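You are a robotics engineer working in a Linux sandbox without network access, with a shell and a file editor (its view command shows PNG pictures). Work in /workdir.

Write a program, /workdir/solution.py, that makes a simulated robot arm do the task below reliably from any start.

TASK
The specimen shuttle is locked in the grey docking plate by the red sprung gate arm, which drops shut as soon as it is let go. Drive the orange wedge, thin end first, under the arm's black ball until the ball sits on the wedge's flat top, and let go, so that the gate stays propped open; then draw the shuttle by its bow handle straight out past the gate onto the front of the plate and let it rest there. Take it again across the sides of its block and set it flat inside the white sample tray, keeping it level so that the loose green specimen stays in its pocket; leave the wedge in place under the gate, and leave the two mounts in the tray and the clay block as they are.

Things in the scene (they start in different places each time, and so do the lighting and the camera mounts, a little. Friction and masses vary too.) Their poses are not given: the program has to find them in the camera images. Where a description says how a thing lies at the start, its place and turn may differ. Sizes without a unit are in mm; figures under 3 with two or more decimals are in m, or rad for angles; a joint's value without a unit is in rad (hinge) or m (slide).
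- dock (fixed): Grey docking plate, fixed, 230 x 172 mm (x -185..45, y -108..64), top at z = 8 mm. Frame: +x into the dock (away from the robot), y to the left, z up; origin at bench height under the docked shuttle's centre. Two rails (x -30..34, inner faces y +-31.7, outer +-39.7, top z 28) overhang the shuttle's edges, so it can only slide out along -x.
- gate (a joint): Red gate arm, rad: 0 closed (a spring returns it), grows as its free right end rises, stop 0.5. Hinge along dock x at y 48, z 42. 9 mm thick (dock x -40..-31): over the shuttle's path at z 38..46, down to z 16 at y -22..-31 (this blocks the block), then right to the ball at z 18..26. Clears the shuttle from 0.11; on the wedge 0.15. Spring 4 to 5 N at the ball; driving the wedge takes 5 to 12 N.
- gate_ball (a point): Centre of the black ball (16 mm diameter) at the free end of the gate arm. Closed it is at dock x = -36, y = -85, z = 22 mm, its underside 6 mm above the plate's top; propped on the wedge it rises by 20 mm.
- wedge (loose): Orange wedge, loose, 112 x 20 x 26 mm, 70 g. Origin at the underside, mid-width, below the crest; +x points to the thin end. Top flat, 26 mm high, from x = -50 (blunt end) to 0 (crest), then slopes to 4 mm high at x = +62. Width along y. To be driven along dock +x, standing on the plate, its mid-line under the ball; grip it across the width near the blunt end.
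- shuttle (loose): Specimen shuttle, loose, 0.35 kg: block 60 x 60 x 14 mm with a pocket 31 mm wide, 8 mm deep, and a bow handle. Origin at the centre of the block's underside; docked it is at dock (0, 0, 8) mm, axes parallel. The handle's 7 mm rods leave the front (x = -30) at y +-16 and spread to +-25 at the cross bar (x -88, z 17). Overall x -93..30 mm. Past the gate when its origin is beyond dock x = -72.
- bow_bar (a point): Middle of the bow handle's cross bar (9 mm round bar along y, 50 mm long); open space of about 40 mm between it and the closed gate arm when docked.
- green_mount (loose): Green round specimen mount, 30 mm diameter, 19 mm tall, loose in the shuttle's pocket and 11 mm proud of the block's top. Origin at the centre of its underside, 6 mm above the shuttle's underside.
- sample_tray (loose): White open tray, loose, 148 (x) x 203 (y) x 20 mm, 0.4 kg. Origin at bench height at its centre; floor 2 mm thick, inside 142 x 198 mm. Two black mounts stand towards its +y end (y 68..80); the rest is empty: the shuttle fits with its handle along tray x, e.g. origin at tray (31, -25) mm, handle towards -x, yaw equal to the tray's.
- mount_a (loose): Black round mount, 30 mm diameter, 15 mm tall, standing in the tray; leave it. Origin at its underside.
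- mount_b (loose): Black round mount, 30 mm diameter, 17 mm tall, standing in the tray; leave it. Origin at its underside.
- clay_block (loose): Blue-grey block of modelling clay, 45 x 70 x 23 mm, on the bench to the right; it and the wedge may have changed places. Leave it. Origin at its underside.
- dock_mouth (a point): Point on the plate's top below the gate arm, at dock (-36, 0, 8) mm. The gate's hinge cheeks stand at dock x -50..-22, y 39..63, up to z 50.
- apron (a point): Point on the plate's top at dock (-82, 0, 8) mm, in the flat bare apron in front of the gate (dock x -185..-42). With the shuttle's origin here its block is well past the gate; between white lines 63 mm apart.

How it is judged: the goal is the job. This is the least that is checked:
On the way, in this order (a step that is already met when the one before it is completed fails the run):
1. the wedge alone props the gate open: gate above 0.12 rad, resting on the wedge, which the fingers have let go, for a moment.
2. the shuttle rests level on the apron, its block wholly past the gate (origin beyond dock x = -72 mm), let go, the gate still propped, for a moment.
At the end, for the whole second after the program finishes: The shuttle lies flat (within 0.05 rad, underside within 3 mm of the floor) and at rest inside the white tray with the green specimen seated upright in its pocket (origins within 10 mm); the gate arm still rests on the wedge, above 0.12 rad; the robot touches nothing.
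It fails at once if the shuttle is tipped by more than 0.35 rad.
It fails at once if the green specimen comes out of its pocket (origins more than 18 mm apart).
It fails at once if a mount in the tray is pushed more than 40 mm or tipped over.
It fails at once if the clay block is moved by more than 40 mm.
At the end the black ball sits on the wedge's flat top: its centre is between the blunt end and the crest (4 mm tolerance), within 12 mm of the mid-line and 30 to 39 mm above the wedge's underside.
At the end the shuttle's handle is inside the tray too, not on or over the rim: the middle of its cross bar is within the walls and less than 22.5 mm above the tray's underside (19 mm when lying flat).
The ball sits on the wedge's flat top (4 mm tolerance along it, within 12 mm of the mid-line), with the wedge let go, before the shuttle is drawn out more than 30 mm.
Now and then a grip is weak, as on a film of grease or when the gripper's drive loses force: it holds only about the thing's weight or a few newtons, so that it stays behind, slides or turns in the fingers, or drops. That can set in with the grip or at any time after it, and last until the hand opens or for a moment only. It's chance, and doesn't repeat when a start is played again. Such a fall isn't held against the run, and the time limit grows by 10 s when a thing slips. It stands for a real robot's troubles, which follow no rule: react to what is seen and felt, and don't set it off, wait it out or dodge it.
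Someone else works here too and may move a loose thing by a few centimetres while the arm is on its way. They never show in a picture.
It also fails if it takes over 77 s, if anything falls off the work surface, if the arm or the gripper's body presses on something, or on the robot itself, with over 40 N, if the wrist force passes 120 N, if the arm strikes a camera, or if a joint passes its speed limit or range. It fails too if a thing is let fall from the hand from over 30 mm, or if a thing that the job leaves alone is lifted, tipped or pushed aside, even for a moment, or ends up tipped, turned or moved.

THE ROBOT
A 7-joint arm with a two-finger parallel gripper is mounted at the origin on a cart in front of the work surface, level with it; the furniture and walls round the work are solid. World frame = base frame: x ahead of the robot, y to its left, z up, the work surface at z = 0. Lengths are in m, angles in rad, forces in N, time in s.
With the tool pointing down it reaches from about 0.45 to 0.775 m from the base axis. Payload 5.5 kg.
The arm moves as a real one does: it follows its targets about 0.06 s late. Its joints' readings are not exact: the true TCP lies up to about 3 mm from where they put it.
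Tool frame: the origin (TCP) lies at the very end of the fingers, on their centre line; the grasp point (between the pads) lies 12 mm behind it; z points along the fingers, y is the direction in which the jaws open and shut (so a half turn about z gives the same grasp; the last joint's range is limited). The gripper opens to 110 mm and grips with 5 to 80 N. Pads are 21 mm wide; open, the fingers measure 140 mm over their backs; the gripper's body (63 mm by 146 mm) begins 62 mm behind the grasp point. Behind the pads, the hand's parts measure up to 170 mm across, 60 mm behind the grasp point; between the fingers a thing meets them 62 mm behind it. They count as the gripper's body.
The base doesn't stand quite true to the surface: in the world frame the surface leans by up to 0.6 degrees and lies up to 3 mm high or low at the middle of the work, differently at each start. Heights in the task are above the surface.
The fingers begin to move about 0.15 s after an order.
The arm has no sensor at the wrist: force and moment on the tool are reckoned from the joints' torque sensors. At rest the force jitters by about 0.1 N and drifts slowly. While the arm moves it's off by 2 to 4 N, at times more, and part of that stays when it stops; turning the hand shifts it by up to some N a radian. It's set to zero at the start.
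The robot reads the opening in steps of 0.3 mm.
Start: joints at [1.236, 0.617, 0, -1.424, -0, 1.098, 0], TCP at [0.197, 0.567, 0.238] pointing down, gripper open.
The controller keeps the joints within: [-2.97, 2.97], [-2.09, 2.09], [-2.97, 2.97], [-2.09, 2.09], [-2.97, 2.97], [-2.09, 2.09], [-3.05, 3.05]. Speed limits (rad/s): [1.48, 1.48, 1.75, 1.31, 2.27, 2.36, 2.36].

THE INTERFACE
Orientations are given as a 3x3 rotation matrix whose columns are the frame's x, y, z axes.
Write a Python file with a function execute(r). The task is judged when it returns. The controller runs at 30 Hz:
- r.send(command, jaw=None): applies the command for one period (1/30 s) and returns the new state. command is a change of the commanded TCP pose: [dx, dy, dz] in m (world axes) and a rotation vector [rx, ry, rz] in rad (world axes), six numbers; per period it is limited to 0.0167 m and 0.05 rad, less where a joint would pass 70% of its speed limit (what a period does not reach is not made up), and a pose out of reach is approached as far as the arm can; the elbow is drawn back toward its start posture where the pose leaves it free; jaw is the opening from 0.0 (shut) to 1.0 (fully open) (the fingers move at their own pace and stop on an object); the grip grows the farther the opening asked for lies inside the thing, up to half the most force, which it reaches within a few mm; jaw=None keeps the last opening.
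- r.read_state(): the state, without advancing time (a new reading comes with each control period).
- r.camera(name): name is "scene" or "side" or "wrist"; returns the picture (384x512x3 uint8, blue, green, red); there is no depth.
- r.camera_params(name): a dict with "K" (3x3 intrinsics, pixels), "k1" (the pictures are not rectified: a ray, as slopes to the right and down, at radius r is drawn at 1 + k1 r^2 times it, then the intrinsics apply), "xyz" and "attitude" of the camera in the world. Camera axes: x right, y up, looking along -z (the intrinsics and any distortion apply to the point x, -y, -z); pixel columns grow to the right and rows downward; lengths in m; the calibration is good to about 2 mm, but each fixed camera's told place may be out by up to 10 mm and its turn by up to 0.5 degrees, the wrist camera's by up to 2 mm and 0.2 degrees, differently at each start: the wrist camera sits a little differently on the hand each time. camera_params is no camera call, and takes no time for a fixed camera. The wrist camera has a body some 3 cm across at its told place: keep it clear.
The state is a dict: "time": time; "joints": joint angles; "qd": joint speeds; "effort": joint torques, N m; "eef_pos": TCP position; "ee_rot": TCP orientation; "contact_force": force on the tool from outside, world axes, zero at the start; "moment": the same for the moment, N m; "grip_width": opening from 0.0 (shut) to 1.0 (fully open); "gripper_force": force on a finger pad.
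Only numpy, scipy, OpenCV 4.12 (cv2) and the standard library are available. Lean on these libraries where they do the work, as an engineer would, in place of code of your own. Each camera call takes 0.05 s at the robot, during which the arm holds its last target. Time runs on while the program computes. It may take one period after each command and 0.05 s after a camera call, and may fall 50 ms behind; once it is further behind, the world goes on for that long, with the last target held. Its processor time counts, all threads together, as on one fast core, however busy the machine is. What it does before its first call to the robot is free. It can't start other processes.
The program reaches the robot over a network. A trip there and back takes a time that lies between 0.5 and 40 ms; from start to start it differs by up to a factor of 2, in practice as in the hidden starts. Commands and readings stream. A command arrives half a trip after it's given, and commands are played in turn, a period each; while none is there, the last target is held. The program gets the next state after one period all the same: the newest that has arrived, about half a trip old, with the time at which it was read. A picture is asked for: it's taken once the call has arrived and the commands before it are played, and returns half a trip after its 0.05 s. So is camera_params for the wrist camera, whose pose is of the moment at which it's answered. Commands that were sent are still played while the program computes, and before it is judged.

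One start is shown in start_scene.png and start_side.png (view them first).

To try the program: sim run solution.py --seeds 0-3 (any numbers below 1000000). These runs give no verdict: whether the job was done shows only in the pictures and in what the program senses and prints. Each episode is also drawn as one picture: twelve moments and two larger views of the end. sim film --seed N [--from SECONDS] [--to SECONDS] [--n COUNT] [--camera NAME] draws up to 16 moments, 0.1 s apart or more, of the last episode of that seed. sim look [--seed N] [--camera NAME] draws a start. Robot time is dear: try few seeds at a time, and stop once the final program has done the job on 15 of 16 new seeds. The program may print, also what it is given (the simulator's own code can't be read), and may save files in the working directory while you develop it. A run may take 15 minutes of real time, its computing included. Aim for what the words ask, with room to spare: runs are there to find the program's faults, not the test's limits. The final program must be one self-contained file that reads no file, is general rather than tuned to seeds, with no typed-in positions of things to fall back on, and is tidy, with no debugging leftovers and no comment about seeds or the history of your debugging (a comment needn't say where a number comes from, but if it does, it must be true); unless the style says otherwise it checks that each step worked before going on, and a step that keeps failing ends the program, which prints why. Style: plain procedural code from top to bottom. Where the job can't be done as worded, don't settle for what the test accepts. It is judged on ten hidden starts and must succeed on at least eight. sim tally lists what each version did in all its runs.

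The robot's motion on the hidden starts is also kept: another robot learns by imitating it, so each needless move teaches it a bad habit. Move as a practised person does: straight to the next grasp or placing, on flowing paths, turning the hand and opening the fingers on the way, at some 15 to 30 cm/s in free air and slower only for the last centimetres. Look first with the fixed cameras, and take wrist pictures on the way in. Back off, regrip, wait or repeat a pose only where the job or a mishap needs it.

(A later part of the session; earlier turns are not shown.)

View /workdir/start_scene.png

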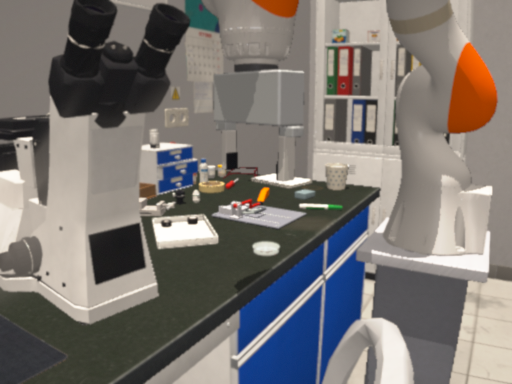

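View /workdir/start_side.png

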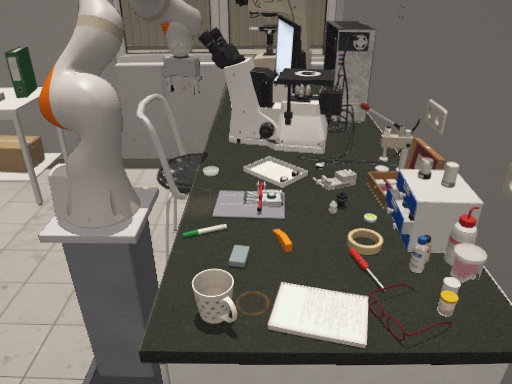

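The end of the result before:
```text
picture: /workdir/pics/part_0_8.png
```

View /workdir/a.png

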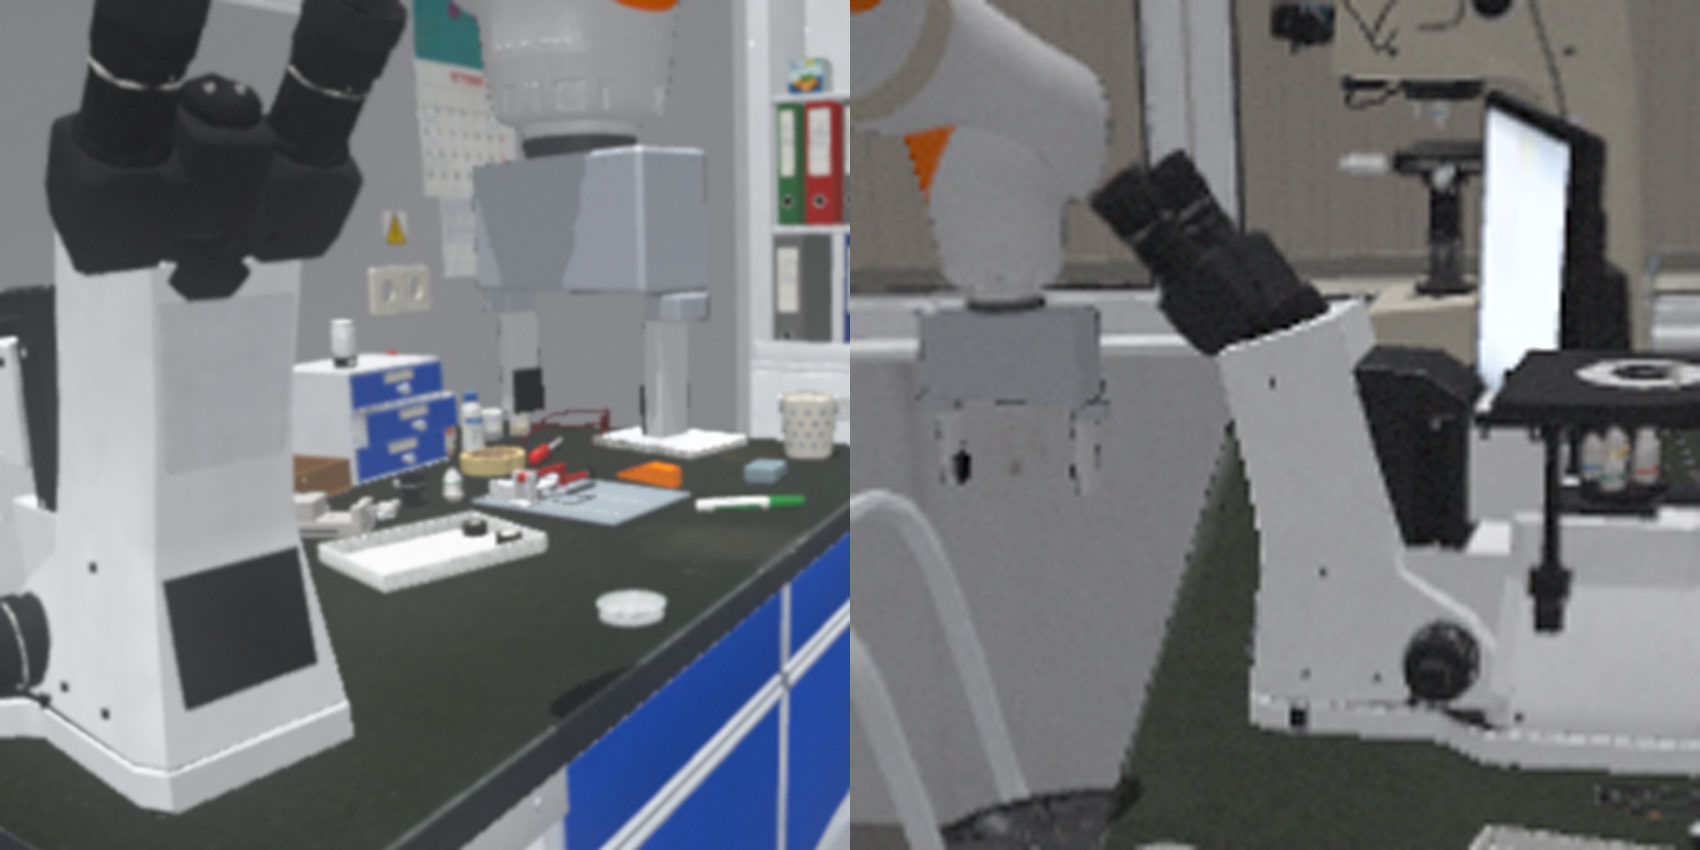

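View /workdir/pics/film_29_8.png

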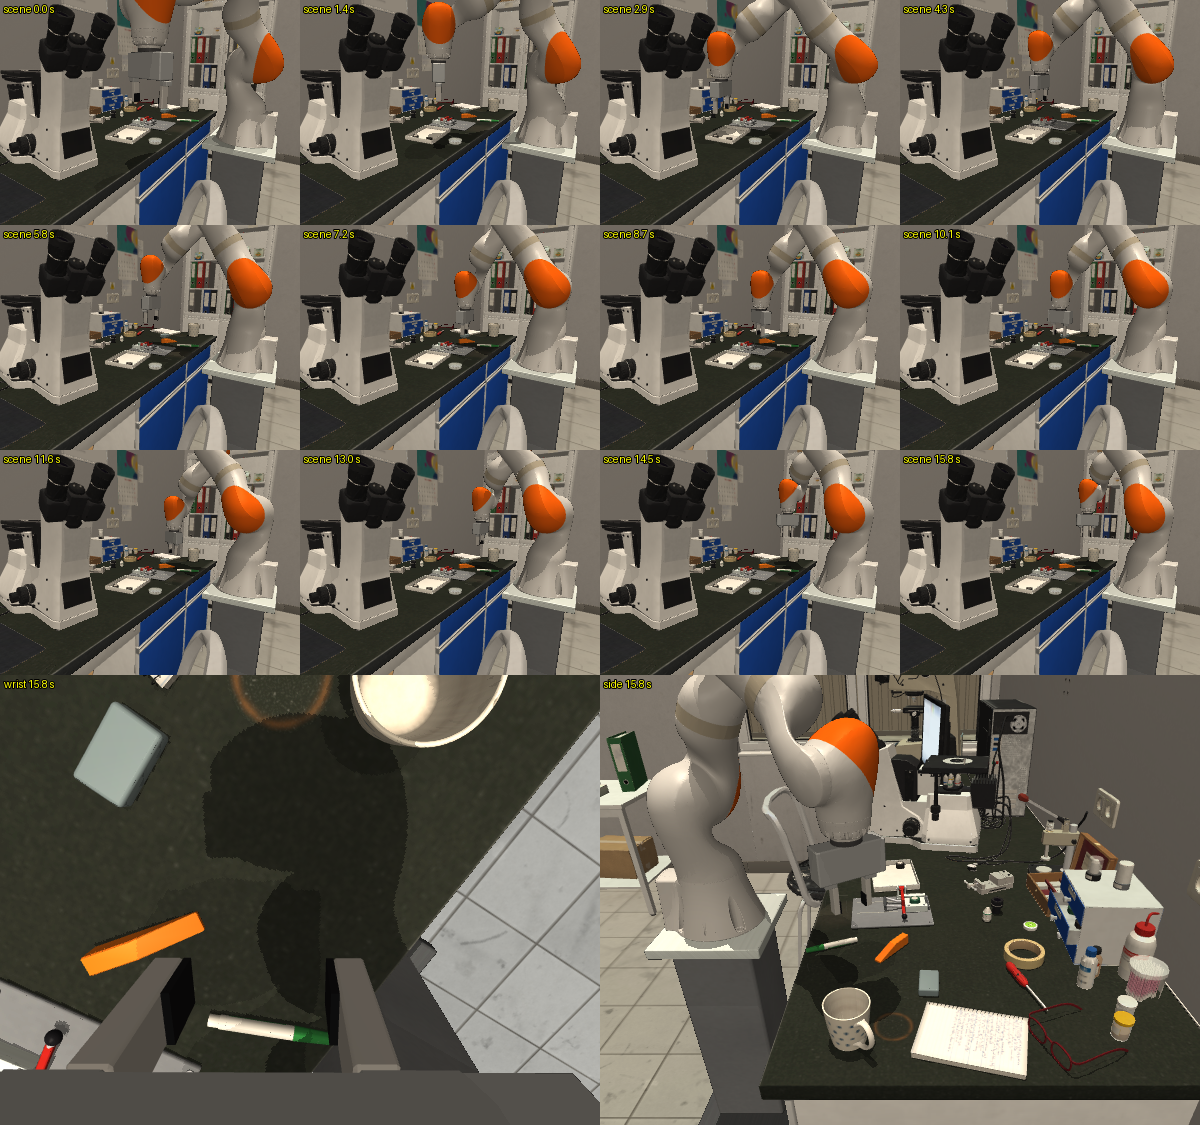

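```bash
cd /workdir; cat > part_a.py <<'E'
"""Prop the gate with the wedge, draw the shuttle out and set it in the sample tray.

A pose is [x, y, z, yaw, pitch, roll] in the world (m, rad). The hand's pose is that of its TCP;
with all angles zero the fingers point down, the jaws open along y and the wrist camera is on
the +x side.
"""
from types import SimpleNamespace

import cv2
import numpy as np
from scipy.optimize import least_squares
from scipy.spatial.transform import Rotation

MM = 0.001
PERIOD = 1 / 30
TRIES = 4


class Failure(Exception):
    """A step cannot be done; the message says why."""


# ---------------------------------------------------------------- geometry

def rotation(pose):
    return Rotation.from_euler("ZYX", pose[3:])


def wrap(angle):
    return (angle + np.pi) % (2 * np.pi) - np.pi


def offset(pose, x=0.0, y=0.0, z=0.0, yaw=0.0):
    """The pose moved along its own level axes and turned about the vertical."""
    c, s = np.cos(pose[3]), np.sin(pose[3])
    return pose + [c * x - s * y, s * x + c * y, z, yaw, 0, 0]


def relative(base, pose):
    """The (x, y, z, yaw) that offset() needs to get from base to pose."""
    c, s = np.cos(base[3]), np.sin(base[3])
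    dx, dy, dz, turn = (pose - base)[:4]
    return np.array([c * dx + s * dy, c * dy - s * dx, dz, wrap(turn)])


def placed(pose, points):
    return points @ rotation(pose).as_matrix().T + pose[:3]


def box(xs, ys, zs):
    return np.array([[x, y, z] for x in xs for y in ys for z in zs]) * MM


# Convex solids in their owners' frames, given by their corners.
RING = [(np.cos(a), np.sin(a)) for a in np.linspace(0, 2 * np.pi, 24, endpoint=False)]
PLATE = box((-185, 45), (-108, 64), (0, 8))
GATE = box((-40, -31), (-75, 48), (22, 46))
TRAY = box((-74, 74), (-101.5, 101.5), (0, 20))
WEDGE = np.vstack([box((-50, 0), (-10, 10), (0, 26)), box((62,), (-10, 10), (0, 4))])
BLOCK = box((-30, 30), (-30, 30), (0, 14))
BAR = np.array([[-88 + 4.5 * c, y, 17 + 4.5 * s] for c, s in RING for y in (-27, 27)]) * MM
SPECIMEN = np.array([[15 * c, 15 * s, z] for c, s in RING for z in (14, 25)]) * MM


# ---------------------------------------------------------------- seeing

def make_view(picture, params):
    """A picture with its calibration and one map per colour that the job looks for."""
    blue, green, red = cv2.split(picture.astype(np.float32))
    grey = (blue + green + red) / 3
    hue, saturation, _ = cv2.split(cv2.cvtColor(picture, cv2.COLOR_BGR2HSV))
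    is_orange = (hue >= 6) & (hue <= 27) & (saturation > 125) & (red > 90)
    is_red = ((hue < 5) | (hue > 170)) & (saturation > 125) & (red > 70)
    is_green = (hue > 55) & (hue < 90) & (saturation > 80) & (green > 35)
    return SimpleNamespace(
        K=params["K"], k1=params["k1"], xyz=params["xyz"], attitude=params["attitude"],
        hidden=np.zeros(grey.shape, np.uint8),
        areas={"light": np.clip((grey - 60) / 50, 0, 1), "orange": is_orange,
               "red": is_red, "green": is_green},
        shades={"light": grey, "dark": -grey, "orange": np.where(is_red, 0, red - blue),
                "green": 2 * (green - red)})


def project(view, points):
    local = (points - view.xyz) @ view.attitude
    slopes = local[..., :2] * [1, -1] / np.maximum(-local[..., 2:], 0.01)
    radius2 = np.minimum((slopes ** 2).sum(-1, keepdims=True), 1.5)
    return slopes * (1 + view.k1 * radius2) * np.diag(view.K)[:2] + view.K[:2, 2]


def hide(view, points):
    """Leave out the part of the picture that a convex solid covers."""
    hull = cv2.convexHull(project(view, points).astype(np.int32))
    cv2.fillConvexPoly(view.hidden, hull, 1)
    cv2.polylines(view.hidden, [hull], True, 1, 10)


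def sample(view, image, pixels):
    """The image's values at the pixels; NaN where they are hidden or outside the picture."""
    image = np.where(view.hidden, np.float32(np.nan), image.astype(np.float32))
    return cv2.remap(image, pixels.astype(np.float32), None, cv2.INTER_LINEAR, borderValue=np.nan)


def search(view, parts, guess, span, yaws, cell):
    """Match the parts' silhouettes against a top view of the picture, within span of the guess.

    parts is a list of (solid, colour). Returns each yaw's best score (1 is perfect) and pose.
    """
    level = guess[2] + 10 * MM
    outlines = []
    for yaw in yaws:
        outlines.append([])
        for solid, _ in parts:
            rays = placed(np.r_[guess[:3], yaw, guess[4:]], solid) - view.xyz
            cast = view.xyz + rays * (level - view.xyz[2]) / rays[:, 2:]
            outlines[-1].append((cast - guess[:3])[:, :2] / cell)
    half = int(max(np.abs(corners).max() for row in outlines for corners in row)) + 5
    reach = int(span / cell)
    steps = np.arange(-half - reach, half + reach + 1) * cell
    x, y = np.meshgrid(guess[0] + steps, guess[1] + steps)
    pixels = project(view, np.dstack([x, y, np.full_like(x, level)]))
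    tops = [np.nan_to_num(sample(view, view.areas[colour], pixels) - 0.5) for _, colour in parts]
    scores, poses = [], []
    for yaw, row in zip(yaws, outlines):
        match = 0
        for top, corners in zip(tops, row):
            inside = np.zeros((2 * half + 1, 2 * half + 1), np.float32)
            hull = cv2.convexHull(np.round((corners + half) * 16).astype(np.int32))
            cv2.fillConvexPoly(inside, hull, 1, shift=4)
            around = cv2.dilate(inside, np.ones((7, 7))) - inside
            template = inside / inside.sum() - around / around.sum()
            match = match + cv2.matchTemplate(top, template, cv2.TM_CCORR) / len(parts)
        _, score, _, (column, line) = cv2.minMaxLoc(match)
        scores.append(score)
        shift = (np.array([column, line]) - reach) * cell
        poses.append(np.r_[guess[:2] + shift, guess[2], yaw, guess[4:]])
    return np.array(scores), np.array(poses)


def outline_edges(view, solid, colour, pose, window):
    """Points on the solid's visible outline, their outward normals and the edge found near each.

    The edge is given as a pixel, NaN where there is none within the window.
    """
    corners = project(view, placed(pose, solid))
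    order = cv2.convexHull(corners.astype(np.float32), returnPoints=False).ravel()
    points, normals = [], []
    for a, b in zip(order, np.roll(order, -1)):
        side = corners[b] - corners[a]
        length = np.hypot(*side)
        count = int(np.clip(length / 4, 1, 40))
        share = (np.arange(count)[:, None] + 0.5) / count
        points.append(solid[a] + share * (solid[b] - solid[a]))
        normals.append(np.tile([side[1] / length, -side[0] / length], (count, 1)))
    points, normals = np.vstack(points), np.vstack(normals)
    pixels = project(view, placed(pose, points))
    steps = np.arange(-window - 1, window + 2)
    profiles = sample(view, view.shades[colour], pixels[:, None] + steps[:, None] * normals[:, None])
    drop = profiles[:, :-2] - profiles[:, 2:]
    visible = np.isfinite(drop[:, window - 2:window + 3]).all(1)
    drop = np.nan_to_num(drop)
    peak = (drop * np.exp(-0.5 * (steps[1:-1] / window) ** 2))[:, 1:-1].argmax(1) + 1
    before, at, after = (drop[np.arange(len(drop)), peak + k] for k in (-1, 0, 1))
    fraction = np.clip(0.5 * (after - before) / np.maximum(2 * at - before - after, 1e-3), -1, 1)
    distance = np.where(at > 14, peak - window + fraction, np.nan)
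    edges = pixels + distance[:, None] * normals
    return points[visible], normals[visible], edges[visible]


def refine(view, parts, guess, spread, windows=(12, 6, 3)):
    """Fit the parts' outlines to the picture's edges; spread says how far to trust the guess.

    Returns the pose and the share of the visible outline that lies on an edge.
    """
    pose = guess
    for window in windows:
        found = [outline_edges(view, solid, colour, pose, window) for solid, colour in parts]
        points, normals, edges = (np.vstack(column) for column in zip(*found))
        seen = np.isfinite(edges[:, 0])
        if seen.sum() < 12:
            return guess, 0.0

        def misfit(change):
            pixels = project(view, placed(guess + change * spread, points[seen]))
            return np.r_[((pixels - edges[seen]) * normals[seen]).sum(1), change]

        fit = least_squares(misfit, (pose - guess) / spread, loss="cauchy", f_scale=window / 4,
                            ftol=1e-3, max_nfev=10)
        pose = guess + fit.x * spread
    return pose, np.sum(np.abs(fit.fun[:-6]) < 1.5) / len(points)


LYING = np.array([0.03, 0.03, 0.003, 0.2, 0.003, 0.003])


def orange_spot(view):
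    """Where the largest orange patch on the bench within the arm's reach lies, or None."""
    mask = (view.areas["orange"] & ~view.hidden.astype(bool)).astype(np.uint8)
    _, _, stats, centres = cv2.connectedComponentsWithStats(mask)
    for blob in np.argsort(-stats[1:, cv2.CC_STAT_AREA]) + 1:
        right, down = cv2.undistortPoints(centres[blob], view.K, np.r_[view.k1, 0, 0, 0]).ravel()
        ray = view.attitude @ [right, -down, -1]
        x, y, _ = view.xyz + ray * (12 * MM - view.xyz[2]) / ray[2]
        if stats[blob, cv2.CC_STAT_AREA] >= 15 and ray[2] < 0 and x > 0.25 and np.hypot(x, y) < 0.8:
            return np.array([x, y, 0, 0, 0, 0])
    return None


def survey_wedge(views):
    """The wedge's rough pose from the fixed cameras; the steepest view comes first."""
    yaws = np.radians(np.arange(0, 360, 6))
    spots = [(view, orange_spot(view)) for view in views]
    matches = [search(view, [(WEDGE, "orange")], spot, 0.04, yaws, 2.5 * MM)
               for view, spot in spots if spot is not None]
    if not matches:
        raise Failure("the fixed cameras do not show the wedge")
    best = sum(scores ** 3 for scores, _ in matches).argmax()
    clear = [poses for scores, poses in matches if scores[best] > 0.6]
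    return clear[0][best] if clear else max(matches, key=lambda match: match[0][best])[1][best]


def survey_dock(view):
    middle = np.array([0.62, 0, 0, 0, 0, 0])
    scores, poses = search(view, [(PLATE, "light"), (GATE, "red")], middle, 0.25,
                           np.radians(np.arange(-24, 25, 4)), 5 * MM)
    dock, support = refine(view, [(PLATE, "light")], poses[scores.argmax()],
                           LYING * [1, 1, 0.01, 1, 0.01, 0.01], (5, 3))
    if support < 0.4:
        raise Failure("the side camera does not show the dock")
    return dock


def survey_tray(view, dock):
    """The tray's rough pose, to the left of the dock, with the mounts at its +y end."""
    hide(view, placed(dock, PLATE))
    scores, poses = search(view, [(TRAY, "light")], offset(dock, -0.08, 0.3), 0.22,
                           np.radians(np.arange(0, 180, 6)), 6 * MM)
    tray, support = refine(view, [(TRAY, "light")], poses[scores.argmax()],
                           LYING * [1, 1, 0.01, 1, 0.01, 0.01], (5, 3))
    if support < 0.4:
        raise Failure("the side camera does not show the tray")
    strip = box(range(-58, 59, 2), range(56, 90, 2), (13,))
    ends = [tray, offset(tray, yaw=np.pi)]
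    greys = [sample(view, view.shades["light"], project(view, placed(end, strip))[None]) for end in ends]
    return ends[np.argmin([np.nanpercentile(grey, 4) for grey in greys])]
E
cat > viz.py <<'E'
import cv2,numpy as np
def draw(S,im,view,items,z=1):
    im=cv2.resize(im,None,fx=z,fy=z,interpolation=cv2.INTER_CUBIC)
    hid=cv2.resize(view.hidden,None,fx=z,fy=z,interpolation=0)>0
    im[hid]=im[hid]*0.7+np.array([60,0,0])
    for solid,pose in items:
        c=S.project(view,S.placed(pose,solid)); o=cv2.convexHull(c.astype('f4'),returnPoints=False).ravel()
        P=np.vstack([np.linspace(solid[a],solid[b],8) for a,b in zip(o,np.roll(o,-1))])
        p=(S.project(view,S.placed(pose,P))+.5)*z-.5
        cv2.polylines(im,[(p*16).astype('i4')],True,(255,0,255),1,cv2.LINE_AA,4)
        if solid is S.TRAY or solid is S.WEDGE:
            q=S.project(view,S.placed(pose,np.array([[0,.1,.02]] if solid is S.TRAY else [[.062,0,0]])))[0]*z
            cv2.circle(im,tuple(int(v) for v in q),3,(0,255,0),-1)
    return im
def grid(T,n):
    T=T+[T[0]*0]*(-len(T)%n); return np.vstack([np.hstack(T[i:i+n]) for i in range(0,len(T),n)])
E
cat > t1.py <<'E'
import pickle,cv2,numpy as np,time,part_a as S,viz
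cv2.setNumThreads(1)
np.set_printoptions(precision=3,suppress=True,linewidth=170)
T=[]
for s in range(16):
    d=pickle.load(open(f'd/start_{s}.pkl','rb')); t=time.time()
    a,b=S.make_view(*d['side']),S.make_view(*d['scene'])
    w=S.survey_wedge([a,b]);t1=time.time(); k=S.survey_dock(a);t2=time.time(); tr=S.survey_tray(a,k)
    print(s,w[[0,1,3]],k[[0,1,3]],tr[[0,1,3]],np.array([t1-t,t2-t1,time.time()-t2]))
    T.append(viz.draw(S,d['side'][0],a,[(S.WEDGE,w),(S.PLATE,k),(S.TRAY,tr)],2)[280:600,360:740])
cv2.imwrite('a.png',viz.grid(T,4))
D=pickle.load(open('d/p1.pkl','rb'))
np.set_printoptions(precision=4)
for p in D['pics'][1:8]:
    v=S.make_view(p['im'],p['p']); v.hidden[245:]=1; t=time.time()
    sc,ps=S.search(v,[(S.PLATE,'light')],np.array([.56,.03,0,0,0,0]),.04,np.array([0,.04,.08]),.004)
    print(S.refine(v,[(S.PLATE,'light')],ps[sc.argmax()],S.LYING),time.time()-t,p['s0']['eef_pos']-p['cmd'][:3],p['s1']['eef_pos']-p['cmd'][:3])
E
python3 t1.py
```

View /workdir/a.png

```text
0 [ 0.559 -0.213  5.969] [ 0.663 -0.053 -0.115] [0.611 0.215 2.793] [0.086 0.023 0.017]
1 [ 0.528 -0.252  4.817] [ 0.661 -0.037  0.093] [0.598 0.256 0.27 ] [0.082 0.016 0.016]
2 [ 0.672 -0.196  0.209] [ 0.679  0.042 -0.085] [0.576 0.282 6.237] [0.08  0.015 0.016]
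3 [ 0.489 -0.248  2.618] [0.632 0.01  0.036] [0.517 0.322 5.288] [0.083 0.016 0.016]
4 [ 0.424 -0.376  4.084] [ 0.662 -0.012 -0.098] [0.519 0.251 2.944] [0.081 0.016 0.015]
5 [ 0.512 -0.199  5.864] [ 0.603  0.061 -0.039] [0.516 0.255 1.5  ] [0.078 0.016 0.015]
6 [ 0.515 -0.203  2.409] [ 0.652 -0.006 -0.025] [0.539 0.307 0.761] [0.076 0.015 0.015]
7 [ 0.526 -0.285  2.304] [ 0.629  0.061 -0.053] [0.516 0.323 0.613] [0.078 0.015 0.015]
8 [ 0.489 -0.192  4.084] [0.558 0.049 0.069] [0.492 0.247 0.132] [0.077 0.016 0.016]
9 [ 0.63  -0.247  5.131] [0.591 0.033 0.073] [0.607 0.238 1.482] [0.08  0.016 0.015]
10 [ 0.512 -0.284  4.503] [ 0.651  0.01  -0.084] [0.537 0.278 0.456] [0.078 0.015 0.015]
11 [ 0.421 -0.298  2.827] [ 0.694 -0.112 -0.094] [0.55  0.245 3.068] [0.078 0.016 0.015]
12 [ 0.541 -0.202  2.618] [ 0.65   0.054 -0.059] [0.588 0.329 5.648] [0.079 0.014 0.014]
13 [ 0.607 -0.245  6.074] [ 0.586  0.056 -0.059] [0.598 0.326 2.813] [0.081 0.015 0.015]
14 [ 0.368 -0.313  1.78 ] [ 0.607 -0.138  0.103] [0.584 0.207 0.984] [0.081 0.016 0.016]
15 [ 0.429 -0.167  4.294] [ 0.633  0.097 -0.105] [0.476 0.374 0.014] [0.08  0.016 0.016]
(array([ 0.5538,  0.0399, -0.0002,  0.0629,  0.0004,  0.    ]), np.float64(0.9886363636363636)) 0.011640548706054688 [ 0.0008  0.0196 -0.0029] [ 0.0002  0.0026 -0.0004]
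(array([ 0.554 ,  0.0433, -0.0019,  0.0656,  0.0006, -0.    ]), np.float64(0.9230769230769231)) 0.011551141738891602 [ 0.0007  0.0152 -0.0022] [ 0.0001  0.001  -0.0002]
(array([ 0.5541,  0.0497, -0.0029,  0.0693,  0.0007, -0.0001]), np.float64(0.9239130434782609)) 0.011571168899536133 [ 0.0002  0.0064 -0.0009] [ 0.      0.0006 -0.0001]
(array([ 0.554 ,  0.0535, -0.0035,  0.0722,  0.0006, -0.0001]), np.float64(0.9239130434782609)) 0.011513948440551758 [ 0.      0.0006 -0.0001] [ 0. -0. -0.]
(array([ 0.5541,  0.0537, -0.0035,  0.0723,  0.0006, -0.0001]), np.float64(0.9239130434782609)) 0.011091947555541992 [0. 0. 0.] [-0. -0.  0.]
(array([ 0.5883,  0.0576,  0.    ,  0.0745,  0.    , -0.    ]), np.float64(1.0)) 0.008896350860595703 [-0. -0. -0.] [-0.     -0.0001  0.    ]
(array([ 0.5565,  0.0528, -0.0025,  0.0709, -0.0002,  0.    ]), np.float64(0.8584905660377359)) 0.012099742889404297 [0. 0. 0.] [-0.  0.  0.]
```

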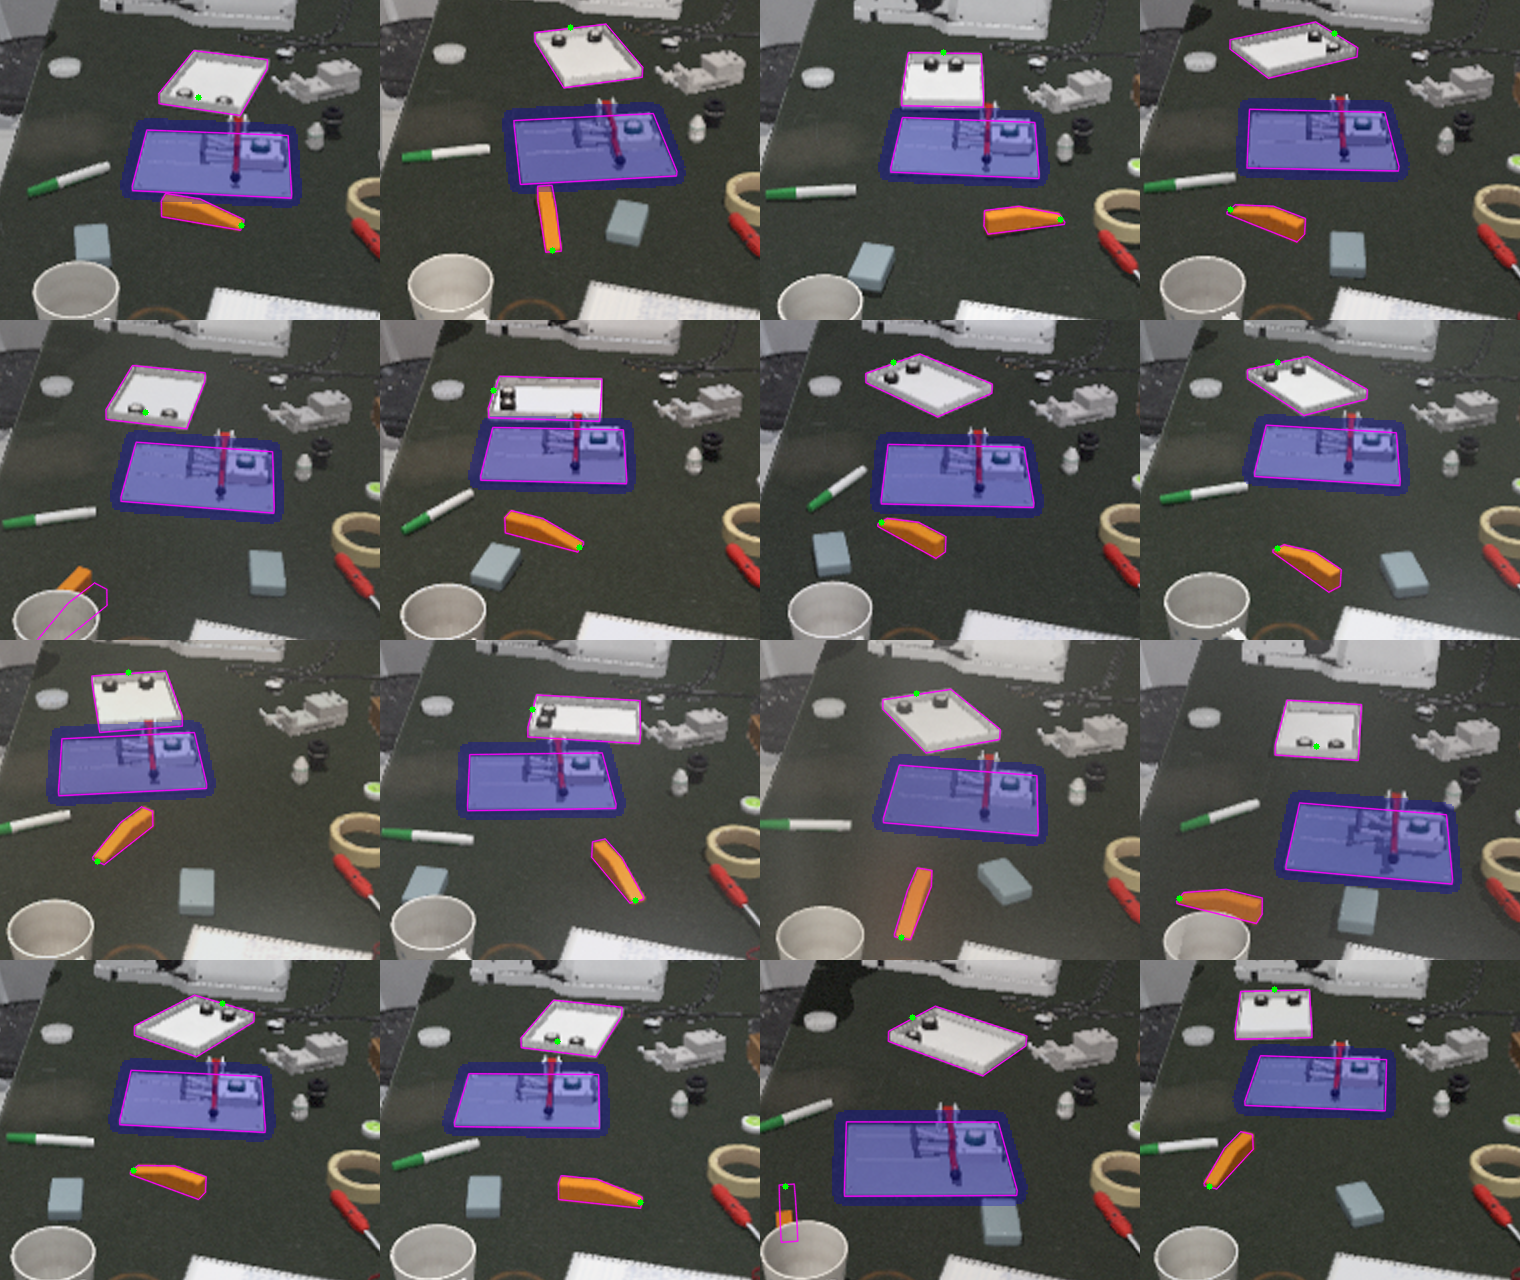

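```bash
cd /workdir; python3 - <<'E'
s=open('part_a.py').read()
s=s.replace("level = guess[2] + 10 * MM","level = guess[2] + parts[0][0][:, 2].mean()")
s=s.replace('''areas={"light": np.clip((grey - 60) / 50, 0, 1), "orange": is_orange,
               "red": is_red, "green": is_green},''','''areas={"light": np.clip((grey - 60) / 50, 0, 1), "dark": np.clip((130 - grey) / 80, 0, 1),
               "orange": is_orange, "red": is_red, "green": is_green},''')
s=s.replace('''class Failure(Exception):
    """A step cannot be done; the message says why."""
''','''class Failure(Exception):
    """The job cannot go on; the message says why."""


class Mishap(Exception):
    """One try at a step went wrong; the step may be tried again."""
''')
open('part_a.py','w').write(s)
E
cat > part_b.py <<'E'


def find_wedge(view, guess):
    """The wedge in a wrist picture, allowing for its having been moved or taken end for end."""
    parts = [(WEDGE, "orange")]
    scores, poses = search(view, parts, guess, 0.09, guess[3] + np.linspace(-0.6, 0.6, 13), 2.5 * MM)
    near = poses[scores.argmax()]
    wedge, support = refine(view, parts, near, LYING)
    if support < 0.85:
        turned, turned_support = refine(view, parts, offset(near, x=12 * MM, yaw=np.pi), LYING)
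        if turned_support > support + 0.1:
            wedge, support = turned, turned_support
    if support < 0.5:
        raise Mishap("the wedge is not seen standing upright")
    return wedge


def find_dock(view, guess):
    parts = [(PLATE, "light")]
    dock, support = refine(view, parts, guess, LYING, (40, 12, 5, 3))
    if support < 0.5:
        raise Mishap("the dock is not seen")
    return dock


def find_tray(view, guess):
    parts = [(TRAY, "light")]
    scores, poses = search(view, parts, guess, 0.07, guess[3] + np.linspace(-0.4, 0.4, 11), 3 * MM)
    tray, support = refine(view, parts, poses[scores.argmax()], LYING)
    if support < 0.4:
        raise Mishap("the tray is not seen")
    return tray


def find_shuttle(view, guess):
    parts = [(SPECIMEN, "green"), (BAR, "dark")]
    scores, poses = search(view, parts, guess, 0.1, guess[3] + np.linspace(-0.5, 0.5, 13), 2 * MM)
    shuttle, support = refine(view, parts, poses[scores.argmax()], LYING, (8, 5, 3))
    if support < 0.5:
        raise Mishap("the shuttle is not seen")
    return shuttle


# ---------------------------------------------------------------- moving

STROKE = 110 * MM
RAMP = 11  # periods to speed up or slow down
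TURN_RATE = 1.3
FLIP = np.diag([-1.0, 1.0, -1.0])  # tool axes in the hand's frame


def hand_pose(state):
    return np.r_[state["eef_pos"], Rotation.from_matrix(state["ee_rot"] @ FLIP).as_euler("ZYX")]


def make_arm(r):
    """The arm's record: poses sent so far, steps still to send, and what the fingers hold."""
    state, lens = r.read_state(), r.camera_params("wrist")
    hand = hand_pose(state)
    to_hand = rotation(hand).as_matrix().T
    lens = dict(lens, xyz=to_hand @ (lens["xyz"] - hand[:3]), attitude=to_hand @ lens["attitude"])
    return SimpleNamespace(r=r, state=state, lens=lens, sent=[hand] * 3, steps=np.zeros((0, 6)),
                           opening=STROKE, held=None, forces=[state["contact_force"]])


def width(arm):
    return arm.state["grip_width"] * STROKE


def goal_of(arm):
    return arm.sent[-1] + arm.steps.sum(0)


def tick(arm):
    """Send the next step of the path."""
    last = arm.sent[-1]
    pose = last + arm.steps[:1].sum(0)
    turn = (rotation(pose) * rotation(last).inv()).as_rotvec()
    arm.state = arm.r.send(np.r_[pose[:3] - last[:3], turn], jaw=arm.opening / STROKE)
    arm.steps = arm.steps[1:]
    arm.sent.append(pose)
    arm.forces.append(arm.state["contact_force"])


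def play(arm, leave=0):
    """Follow the path until `leave` periods of it remain, watching for a drop or a collision."""
    while len(arm.steps) > leave:
        tick(arm)
        if arm.held and width(arm) < arm.held - 4 * MM:
            arm.steps = arm.steps[:1] * np.linspace(0.8, 0.2, 4)[:, None]
            arm.held = None
            raise Mishap("the fingers lost their hold")
        if np.linalg.norm(arm.forces[-1] - np.median(arm.forces[-45:], axis=0)) > 28:
            arm.steps = np.tile((arm.sent[-6] - arm.sent[-1]) / 3, (3, 1))
            raise Mishap("the hand ran into something")


def move(arm, goal, speed=0.25, leave=0, pivot=0.0):
    """Add a straight leg to the path and follow it; it blends with what is left of the last leg.

    The point that goes straight lies `pivot` ahead of the TCP.
    """
    start, end = offset(goal_of(arm), pivot), offset(goal, pivot)
    swing = np.arctan2(end[1], end[0]) - np.arctan2(start[1], start[0])
    turn = max(np.linalg.norm((end - start)[3:]), abs(end[3] - start[3] - swing))
    duration = max(np.linalg.norm((end - start)[:3]) / speed, turn / TURN_RATE)
    pace = np.convolve(np.ones(int(duration / PERIOD) + 1), np.hanning(RAMP + 2)[1:-1])
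    shares = np.r_[0, np.cumsum(pace) / pace.sum()]
    steps = np.diff([offset(start + share * (end - start), -pivot) for share in shares], axis=0)
    steps[:len(arm.steps)] += arm.steps
    arm.steps = steps
    play(arm, leave)


def above(pose, z):
    return np.r_[pose[:2], z, pose[3:]]


def set_down(arm, goal):
    """Lower what the hand holds to the goal, the last millimetres by feel."""
    move(arm, offset(goal, z=4 * MM), 0.12, leave=RAMP // 2)
    creep = np.tile([0, 0, -0.6 * MM, 0, 0, 0], (24, 1))
    creep[:len(arm.steps)] = arm.steps + creep[:len(arm.steps)] * np.linspace(0.2, 1, len(arm.steps))[:, None]
    arm.steps = creep
    free = np.median(arm.forces[-4:], axis=0)[2]
    while arm.forces[-1][2] < free + 5:
        if not len(arm.steps):
            raise Mishap("nothing was felt under the load")
        play(arm, len(arm.steps) - 1)
    arm.steps = np.array([[0, 0, arm.state["eef_pos"][2] + 0.3 * MM - arm.sent[-1][2], 0, 0, 0]])


def grip(arm, expected):
    """Close the fingers on a thing of the expected width."""
    arm.opening = 0.0
    widths = []
    while len(widths) < 9 or (np.ptp(widths[-3:]) > 0.4 * MM and len(widths) < 40):
        tick(arm)
        widths.append(width(arm))
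    if abs(width(arm) - expected) > 3.5 * MM:
        raise Mishap(f"the fingers closed to {width(arm) / MM:.0f} mm, not {expected / MM:.0f} mm")
    arm.held = width(arm)


def release(arm, opening):
    arm.held, arm.opening = None, opening
    for _ in range(30):
        tick(arm)
        if width(arm) > opening - 5 * MM and not len(arm.steps):
            return
    raise Failure("the fingers do not open")


def look(arm):
    """A wrist picture with the hand left out, and the hand's pose as it was taken."""
    picture = arm.r.camera("wrist")
    hand = arm.sent[-3]  # the arm follows two periods behind
    view = make_view(picture, dict(arm.lens, xyz=placed(hand, arm.lens["xyz"]),
                                   attitude=rotation(hand).as_matrix() @ arm.lens["attitude"]))
    hide(view, placed(hand, box((-32, 32), (-85, 85), (72, 80))))
    for side in (-1, 1):
        inner = side * width(arm) / MM / 2
        hide(view, placed(hand, box((-11, 11), (inner, inner + side * 15), (0, 72))))
    return view, hand


def lean_to_reach(pose):
    """How far the wrist must lean outward for the TCP to get this close to the base."""
    return max(0.0, 0.425 - np.hypot(*pose[:2])) / 0.25


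# ---------------------------------------------------------------- the job

BALL = np.array([-36, -85]) * MM  # in the dock's frame
PLATE_TOP = 8 * MM
WEDGE_GRIP = -42 * MM  # along the wedge
WEDGE_OPENING = 42 * MM
BALL_SEAT = -17 * MM  # where along the wedge the ball is to end up
CARRY = 33 * MM  # a load's underside above the bench; clears the clay, the mounts and the tray's rim
HOVER = 75 * MM  # TCP above the bench; clears the raised gate
DRAWN = -88 * MM  # the shuttle's place on the apron


def wedge_in_lane(dock, ball_at):
    """The wedge's pose on the plate with the ball at the given place along its mid-line."""
    return offset(dock, BALL[0] - ball_at, BALL[1], PLATE_TOP)


def wedge_grasp(wedge, lean):
    """The hand's pose near the blunt end, its turn kept within the last joint's range."""
    hand = offset(wedge, WEDGE_GRIP - 0.025 * lean, z=9 * MM)
    bearing = np.arctan2(hand[1], hand[0])
    hand[3:] = bearing + np.clip(wrap(hand[3] - bearing), -2.98, 2.98), lean, 0
    return hand


def hand_for(load_goal, load, hand):
    """The hand's pose that takes the load it holds to load_goal."""
    return np.r_[offset(load_goal, *relative(load, hand))[:4], hand[4:]]


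def prop_gate(arm, dock, wedge):
    entry = wedge_in_lane(dock, 78 * MM)
    lean = lean_to_reach(offset(entry, WEDGE_GRIP))
    grasp = wedge_grasp(wedge, lean)
    arm.opening = WEDGE_OPENING
    start = goal_of(arm)
    via = np.array([0.47, 0, 0.16, start[3] + 0.7 * (grasp[3] - start[3]), lean, 0])
    move(arm, via, 0.28, leave=RAMP - 1)
    move(arm, above(grasp, 0.1), 0.28, leave=4)
    view, hand = look(arm)
    wedge = find_wedge(view, wedge)
    grasp = wedge_grasp(wedge, lean)
    move(arm, offset(grasp, z=35 * MM), 0.18, leave=RAMP - 3)
    move(arm, grasp, 0.1, leave=3)
    grip(arm, 20 * MM)
    wedge[3] = grasp[3]
    move(arm, offset(grasp, z=CARRY), 0.15, leave=6)
    move(arm, hand_for(above(entry, wedge[2] + CARRY), wedge, grasp), 0.2, leave=4, pivot=48 * MM)
    view, hand = look(arm)
    held, _ = refine(view, [(WEDGE, "orange")], hand_for(hand, grasp, wedge), LYING)
    hide(view, placed(held, WEDGE))
    dock = find_dock(view, dock)
    set_down(arm, hand_for(wedge_in_lane(dock, 78 * MM), held, hand))
    move(arm, above(hand_for(wedge_in_lane(dock, BALL_SEAT), held, hand), goal_of(arm)[2]), 0.07)
    view, hand = look(arm)
    held, _ = refine(view, [(WEDGE, "orange")], wedge_in_lane(dock, BALL_SEAT), LYING)
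    print("ball", relative(held, offset(dock, *BALL)) / MM)
    release(arm, 36 * MM)
    move(arm, above(offset(goal_of(arm), -5 * MM), HOVER), 0.18, leave=8)
    return dock


def draw_shuttle(arm, dock):
    shuttle = offset(dock, z=PLATE_TOP)
    apron = offset(dock, DRAWN, z=PLATE_TOP)
    lean = lean_to_reach(offset(apron, -88 * MM))
    def grasp_of(shuttle):
        return np.r_[offset(shuttle, -88.5 * MM - 0.01 * lean, 0, 7 * MM, -np.pi / 2)[:4], 0, -lean]
    arm.opening = 27 * MM
    move(arm, above(grasp_of(shuttle), HOVER), leave=4)
    view, hand = look(arm)
    dock = find_dock(view, dock)
    shuttle = find_shuttle(view, shuttle)
    print("docked", relative(dock, shuttle) / MM)
    move(arm, grasp_of(shuttle), 0.12, leave=2)
    grip(arm, 9 * MM)
    apron = above(offset(dock, DRAWN), shuttle[2] + 1 * MM)
    move(arm, grasp_of(apron), 0.09)
    release(arm, 27 * MM)
    move(arm, above(goal_of(arm), 0.05), 0.18, leave=7)
    arm.opening = 84 * MM
    move(arm, above(block_grasp(apron), HOVER), leave=4)
    view, hand = look(arm)
    dock = find_dock(view, dock)
    shuttle = find_shuttle(view, apron)
    print("apron", relative(dock, shuttle) / MM)
    return dock, shuttle


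def block_grasp(shuttle):
    return np.r_[offset(shuttle, -10 * MM, z=4 * MM)[:4], 0, 0]


def berth(tray, yaw):
    """The shuttle's pose in the middle of the tray's free floor, square to it and nearest to yaw."""
    quarters = round((yaw - tray[3]) / (np.pi / 2))
    return offset(offset(tray, 0, -24 * MM, 2 * MM, quarters * np.pi / 2), 31.5 * MM)


def shelve(arm, dock, shuttle, tray):
    grasp = block_grasp(shuttle)
    move(arm, grasp, 0.12, leave=2)
    grip(arm, 60 * MM)
    lifted = above(grasp, dock[2] + CARRY + 4 * MM)
    move(arm, lifted, 0.12, leave=6)
    goal = above(block_grasp(berth(tray, shuttle[3])), lifted[2])
    move(arm, above(block_grasp(offset(dock, DRAWN - 4 * MM, 0.11)), lifted[2]), 0.2, leave=RAMP - 1)
    move(arm, goal, 0.2, leave=4)
    view, hand = look(arm)
    held, _ = refine(view, [(SPECIMEN, "green")], hand_for(hand, grasp, shuttle), LYING * [1, 1, 1, 0.01, 1, 1])
    print("held", relative(hand, held) / MM)
    hide(view, placed(held, BLOCK))
    tray = find_tray(view, tray)
    place = berth(tray, held[3])
    set_down(arm, hand_for(place, held, hand))
    release(arm, 76 * MM)
    move(arm, above(goal_of(arm), 0.1), 0.18)
    view, hand = look(arm)
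    tray = find_tray(view, tray)
    shuttle = find_shuttle(view, place)
    print("final", relative(berth(tray, shuttle[3]), shuttle) / MM)


def execute(r):
    cv2.setNumThreads(1)
    side, scene = (make_view(r.camera(name), r.camera_params(name)) for name in ("side", "scene"))
    try:
        wedge = survey_wedge([side, scene])
        dock = survey_dock(side)
        tray = survey_tray(side, dock)
        arm = make_arm(r)
        dock = prop_gate(arm, dock, wedge)
        dock, shuttle = draw_shuttle(arm, dock)
        shelve(arm, dock, shuttle, tray)
    except (Failure, Mishap) as failure:
        print("Stopped:", failure)
E
cat > harness.py <<'E'

# ---- debug harness
import pickle as _pk, traceback as _tb
_execute, _refine = execute, refine
_L = dict(log=[], fits=[], pics=[])
_make_view = make_view
def make_view(picture, params):
    v = _make_view(picture, params); v.n = len(_L['pics']); _L['pics'].append((picture, params, _R.read_state()['time'])); return v
def refine(view, parts, guess, spread, *a, **k):
    out = _refine(view, parts, guess, spread, *a, **k)
    _L['fits'].append((view.n, view.hidden.copy(), parts, guess.copy(), out[0].copy(), out[1])); return out
class _Wrap:
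    def __init__(s, r): s.r = r
    def __getattr__(s, k): return getattr(s.r, k)
    def send(s, c, jaw=None):
        jaw = _fault(s, jaw)
        st = s.r.send(c, jaw=jaw); _L['log'].append((np.array(c), jaw, st)); return st
def _fault(s, jaw): return jaw
def execute(r):
    global _R
    np.set_printoptions(precision=1, suppress=True, linewidth=150)
    _R = r
    tag = '%05d' % int(abs(r.camera_params('side')['xyz'][0]) * 1e7 % 1e5); print('tag', tag)
    try: _execute(_Wrap(r))
    except Exception: print(_tb.format_exc())
    _pk.dump(_L, open(f'/workdir/d/r_{tag}.pkl', 'wb'))
E
cat > go.sh <<'E'
#!/bin/bash
cd /workdir; cat solution.py harness.py $2 > dbg.py; sim run dbg.py --seeds $1 > lastlog; cat lastlog >> alllog; grep -v "^ *tag\|printed:" lastlog
python3 - <<'P'
import re,os
for s,t in re.findall(r'seed (\d+):.*?tag (\d+)',open('lastlog').read(),re.S):
    if os.path.exists(f'd/r_{t}.pkl'): os.rename(f'd/r_{t}.pkl',f'd/run_{s}.pkl')
P
E
cat > show.py <<'E'
import sys,pickle,cv2,numpy as np,solution as S,viz
np.set_printoptions(precision=3,suppress=True,linewidth=170)
L=pickle.load(open(f'd/run_{sys.argv[1]}.pkl','rb')); T=[]
for n,(im,p,t) in enumerate(L['pics']):
    v=S.make_view(im,p); items=[]
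    for m,hid,parts,g,pose,sup in L['fits']:
        if m==n:
            v.hidden=hid; items+=[(s,pose) for s,_ in parts]; print(n,round(t,2),[c for _,c in parts],len(parts[0][0]),pose*[1e3,1e3,1e3,1,1,1],'d',(pose-g)*[1e3,1e3,1e3,1,1,1],round(sup,2))
    if n>=2: T.append(viz.draw(S,im,v,items)); cv2.putText(T[-1],f'{n} t={t:.1f}',(5,378),0,.5,(0,255,255))
cv2.imwrite('a.png',viz.grid(T[:12],3))
if len(sys.argv)>2:
    a,b,k=map(float,sys.argv[2:5])
    np.set_printoptions(precision=1)
    for c,j,s in [x for x in L['log'] if a<=x[2]['time']<=b][::int(k)]:
        print('%.2f'%s['time'],c[:3]*1e3,s['eef_pos']*1e3,'F',s['contact_force'],'M',s['moment']*10,'w %.1f j %.0f g %.1f q4 %.2f q7 %.2f'%(s['grip_width']*110,j*110,s['gripper_force'],s['joints'][3],s['joints'][6]))
E
chmod +x go.sh; cat part_a.py part_b.py > solution.py; ./go.sh 0; python3 show.py 0 4 30 3
```

View /workdir/a.png

```text
seed 0: ran (7.39 s, 0.14 s of it while the program computed)
  peaks (forces smoothed over 0.04 s; joint_speed as a share of its limit): {'wrist_N': 4.44, 'joint_speed': 0.5}
    Stopped: the dock is not seen
seed 0 drawn, picture: /workdir/pics/film_30_0.png
1 run
0 0.07 ['light'] 8 [662.686 -52.67   -0.     -0.115  -0.     -0.   ] d [-2.314 -2.67  -0.    -0.045 -0.    -0.   ] 1.0
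0 0.07 ['light'] 8 [610.849 214.634  -0.      2.793  -0.     -0.   ] d [-0.637  2.128  0.    -0.034  0.    -0.   ] 1.0
2 3.64 ['orange'] 12 [ 559.163 -214.369    4.011    5.962    0.      -0.   ] d [-0.348  1.239  4.011 -0.007  0.    -0.   ] 1.0
3 6.08 ['orange'] 12 [ 541.679 -134.367   32.415   -0.139   -0.       0.001] d [ 0.075 -1.485 -4.597 -0.004 -0.     0.001] 0.99
3 6.08 ['light'] 8 [662.686 -52.67   -0.     -0.115  -0.     -0.   ] d [0. 0. 0. 0. 0. 0.] 0.0
4.01 [-0.  -0.1 -5.5] [ 519.6 -200.6   79.3] F [ 5.6 -8.1  0.4] M [-13.9  -9.5   4.4] w 42.1 j 42 g 0.0 q4 -1.65 q7 -0.27
4.11 [-0.  -0.1 -3.8] [ 519.4 -200.8   63. ] F [ 6.4 -9.4 -1.5] M [-15.7 -10.9   5.1] w 42.1 j 42 g 0.0 q4 -1.65 q7 -0.27
4.21 [-0.  -0.  -2.6] [ 519.2 -201.    50.7] F [ 6.8 -8.1 -2.2] M [-13.  -11.9   4.9] w 42.1 j 42 g 0.0 q4 -1.65 q7 -0.26
4.31 [ 0.  0. -3.] [ 519.2 -201.1   42.1] F [ 7.2 -9.7 -2.6] M [-15.4 -13.    5.5] w 42.1 j 42 g 0.0 q4 -1.65 q7 -0.26
4.41 [ 0.   0.  -3.1] [ 519.3 -201.1   33.4] F [ 4.7 -9.3 -2.9] M [-14.7  -8.8   4.3] w 42.1 j 42 g 0.0 q4 -1.64 q7 -0.26
4.51 [ 0.   0.  -2.4] [ 519.3 -201.1   24.1] F [  6.2 -10.4  -0.3] M [-17.9 -10.4   5.3] w 42.1 j 42 g 0.0 q4 -1.64 q7 -0.25
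4.61 [ 0.   0.  -0.8] [ 519.2 -201.1   16.7] F [ 4.8 -9.2 -1.4] M [-15.6  -8.2   4.4] w 42.1 j 42 g 0.0 q4 -1.64 q7 -0.25
4.71 [ 0.  0. -0.] [ 519.2 -201.1   13.4] F [ 5.  -9.2 -0.7] M [-15.7  -8.7   4.5] w 42.1 j 0 g 0.0 q4 -1.64 q7 -0.24
4.81 [0. 0. 0.] [ 519.3 -201.1   13. ] F [ 4.9 -9.4 -0.6] M [-15.7  -8.5   4.5] w 38.9 j 0 g 0.0 q4 -1.64 q7 -0.24
4.91 [0. 0. 0.] [ 519.3 -201.1   13. ] F [ 5.1 -9.4 -1.1] M [-15.6  -8.7   4.6] w 19.6 j 0 g 40.0 q4 -1.64 q7 -0.23
5.01 [0.  0.  0.2] [ 519.3 -201.1   13. ] F [ 5.  -9.4 -1.2] M [-15.6  -8.7   4.6] w 19.6 j 0 g 40.0 q4 -1.64 q7 -0.22
5.11 [0. 0. 2.] [ 519.2 -201.1   13.8] F [ 4.5 -9.5 -2.5] M [-15.8  -7.8   4.5] w 19.6 j 0 g 40.0 q4 -1.64 q7 -0.22
5.21 [0. 0. 4.] [ 519.1 -201.    18.8] F [  3.8 -10.6  -2.4] M [-17.8  -6.3   4.4] w 19.6 j 0 g 40.0 q4 -1.64 q7 -0.21
5.31 [0.  0.  3.5] [ 519.2 -201.1   29.7] F [ 7.6 -9.2 -3.4] M [-14.4 -13.2   5.4] w 19.6 j 0 g 40.0 q4 -1.64 q7 -0.20
5.41 [-0.2  0.7  1.2] [ 519.4 -201.1   40.5] F [ 6.4 -9.6  0.3] M [-15.9 -10.7   5.1] w 19.6 j 0 g 40.0 q4 -1.65 q7 -0.19
5.51 [-0.9  3.2  0.1] [ 518.9 -199.2   45.4] F [  6.9 -12.1  -1.5] M [-17.7 -11.6   5.2] w 19.6 j 0 g 40.0 q4 -1.65 q7 -0.19
5.61 [-1.4  5.2  0. ] [ 516.5 -190.9   46.1] F [  5.5 -10.6  -1.4] M [-15.9  -8.9   4.3] w 19.6 j 0 g 40.0 q4 -1.67 q7 -0.19
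5.71 [-1.4  5.5  0. ] [ 512.6 -176.2   46. ] F [  8.  -10.9  -2.3] M [-17.1 -13.6   5.8] w 19.6 j 0 g 40.0 q4 -1.70 q7 -0.20
5.81 [-1.4  5.5  0. ] [ 508.3 -159.8   46. ] F [ 5.4 -6.7 -2.7] M [-10.3  -9.2   3.7] w 19.6 j 0 g 40.0 q4 -1.72 q7 -0.20
5.91 [-1.2  4.7  0. ] [ 504.1 -143.5   46. ] F [ 6.2 -9.2 -1.1] M [-15.8 -10.3   4.7] w 19.6 j 0 g 40.0 q4 -1.75 q7 -0.20
6.01 [-0.6  2.3  0. ] [ 500.4 -129.    46. ] F [ 6.2 -4.6 -2.7] M [ -8.9 -11.    4.2] w 19.6 j 0 g 40.0 q4 -1.78 q7 -0.21
```

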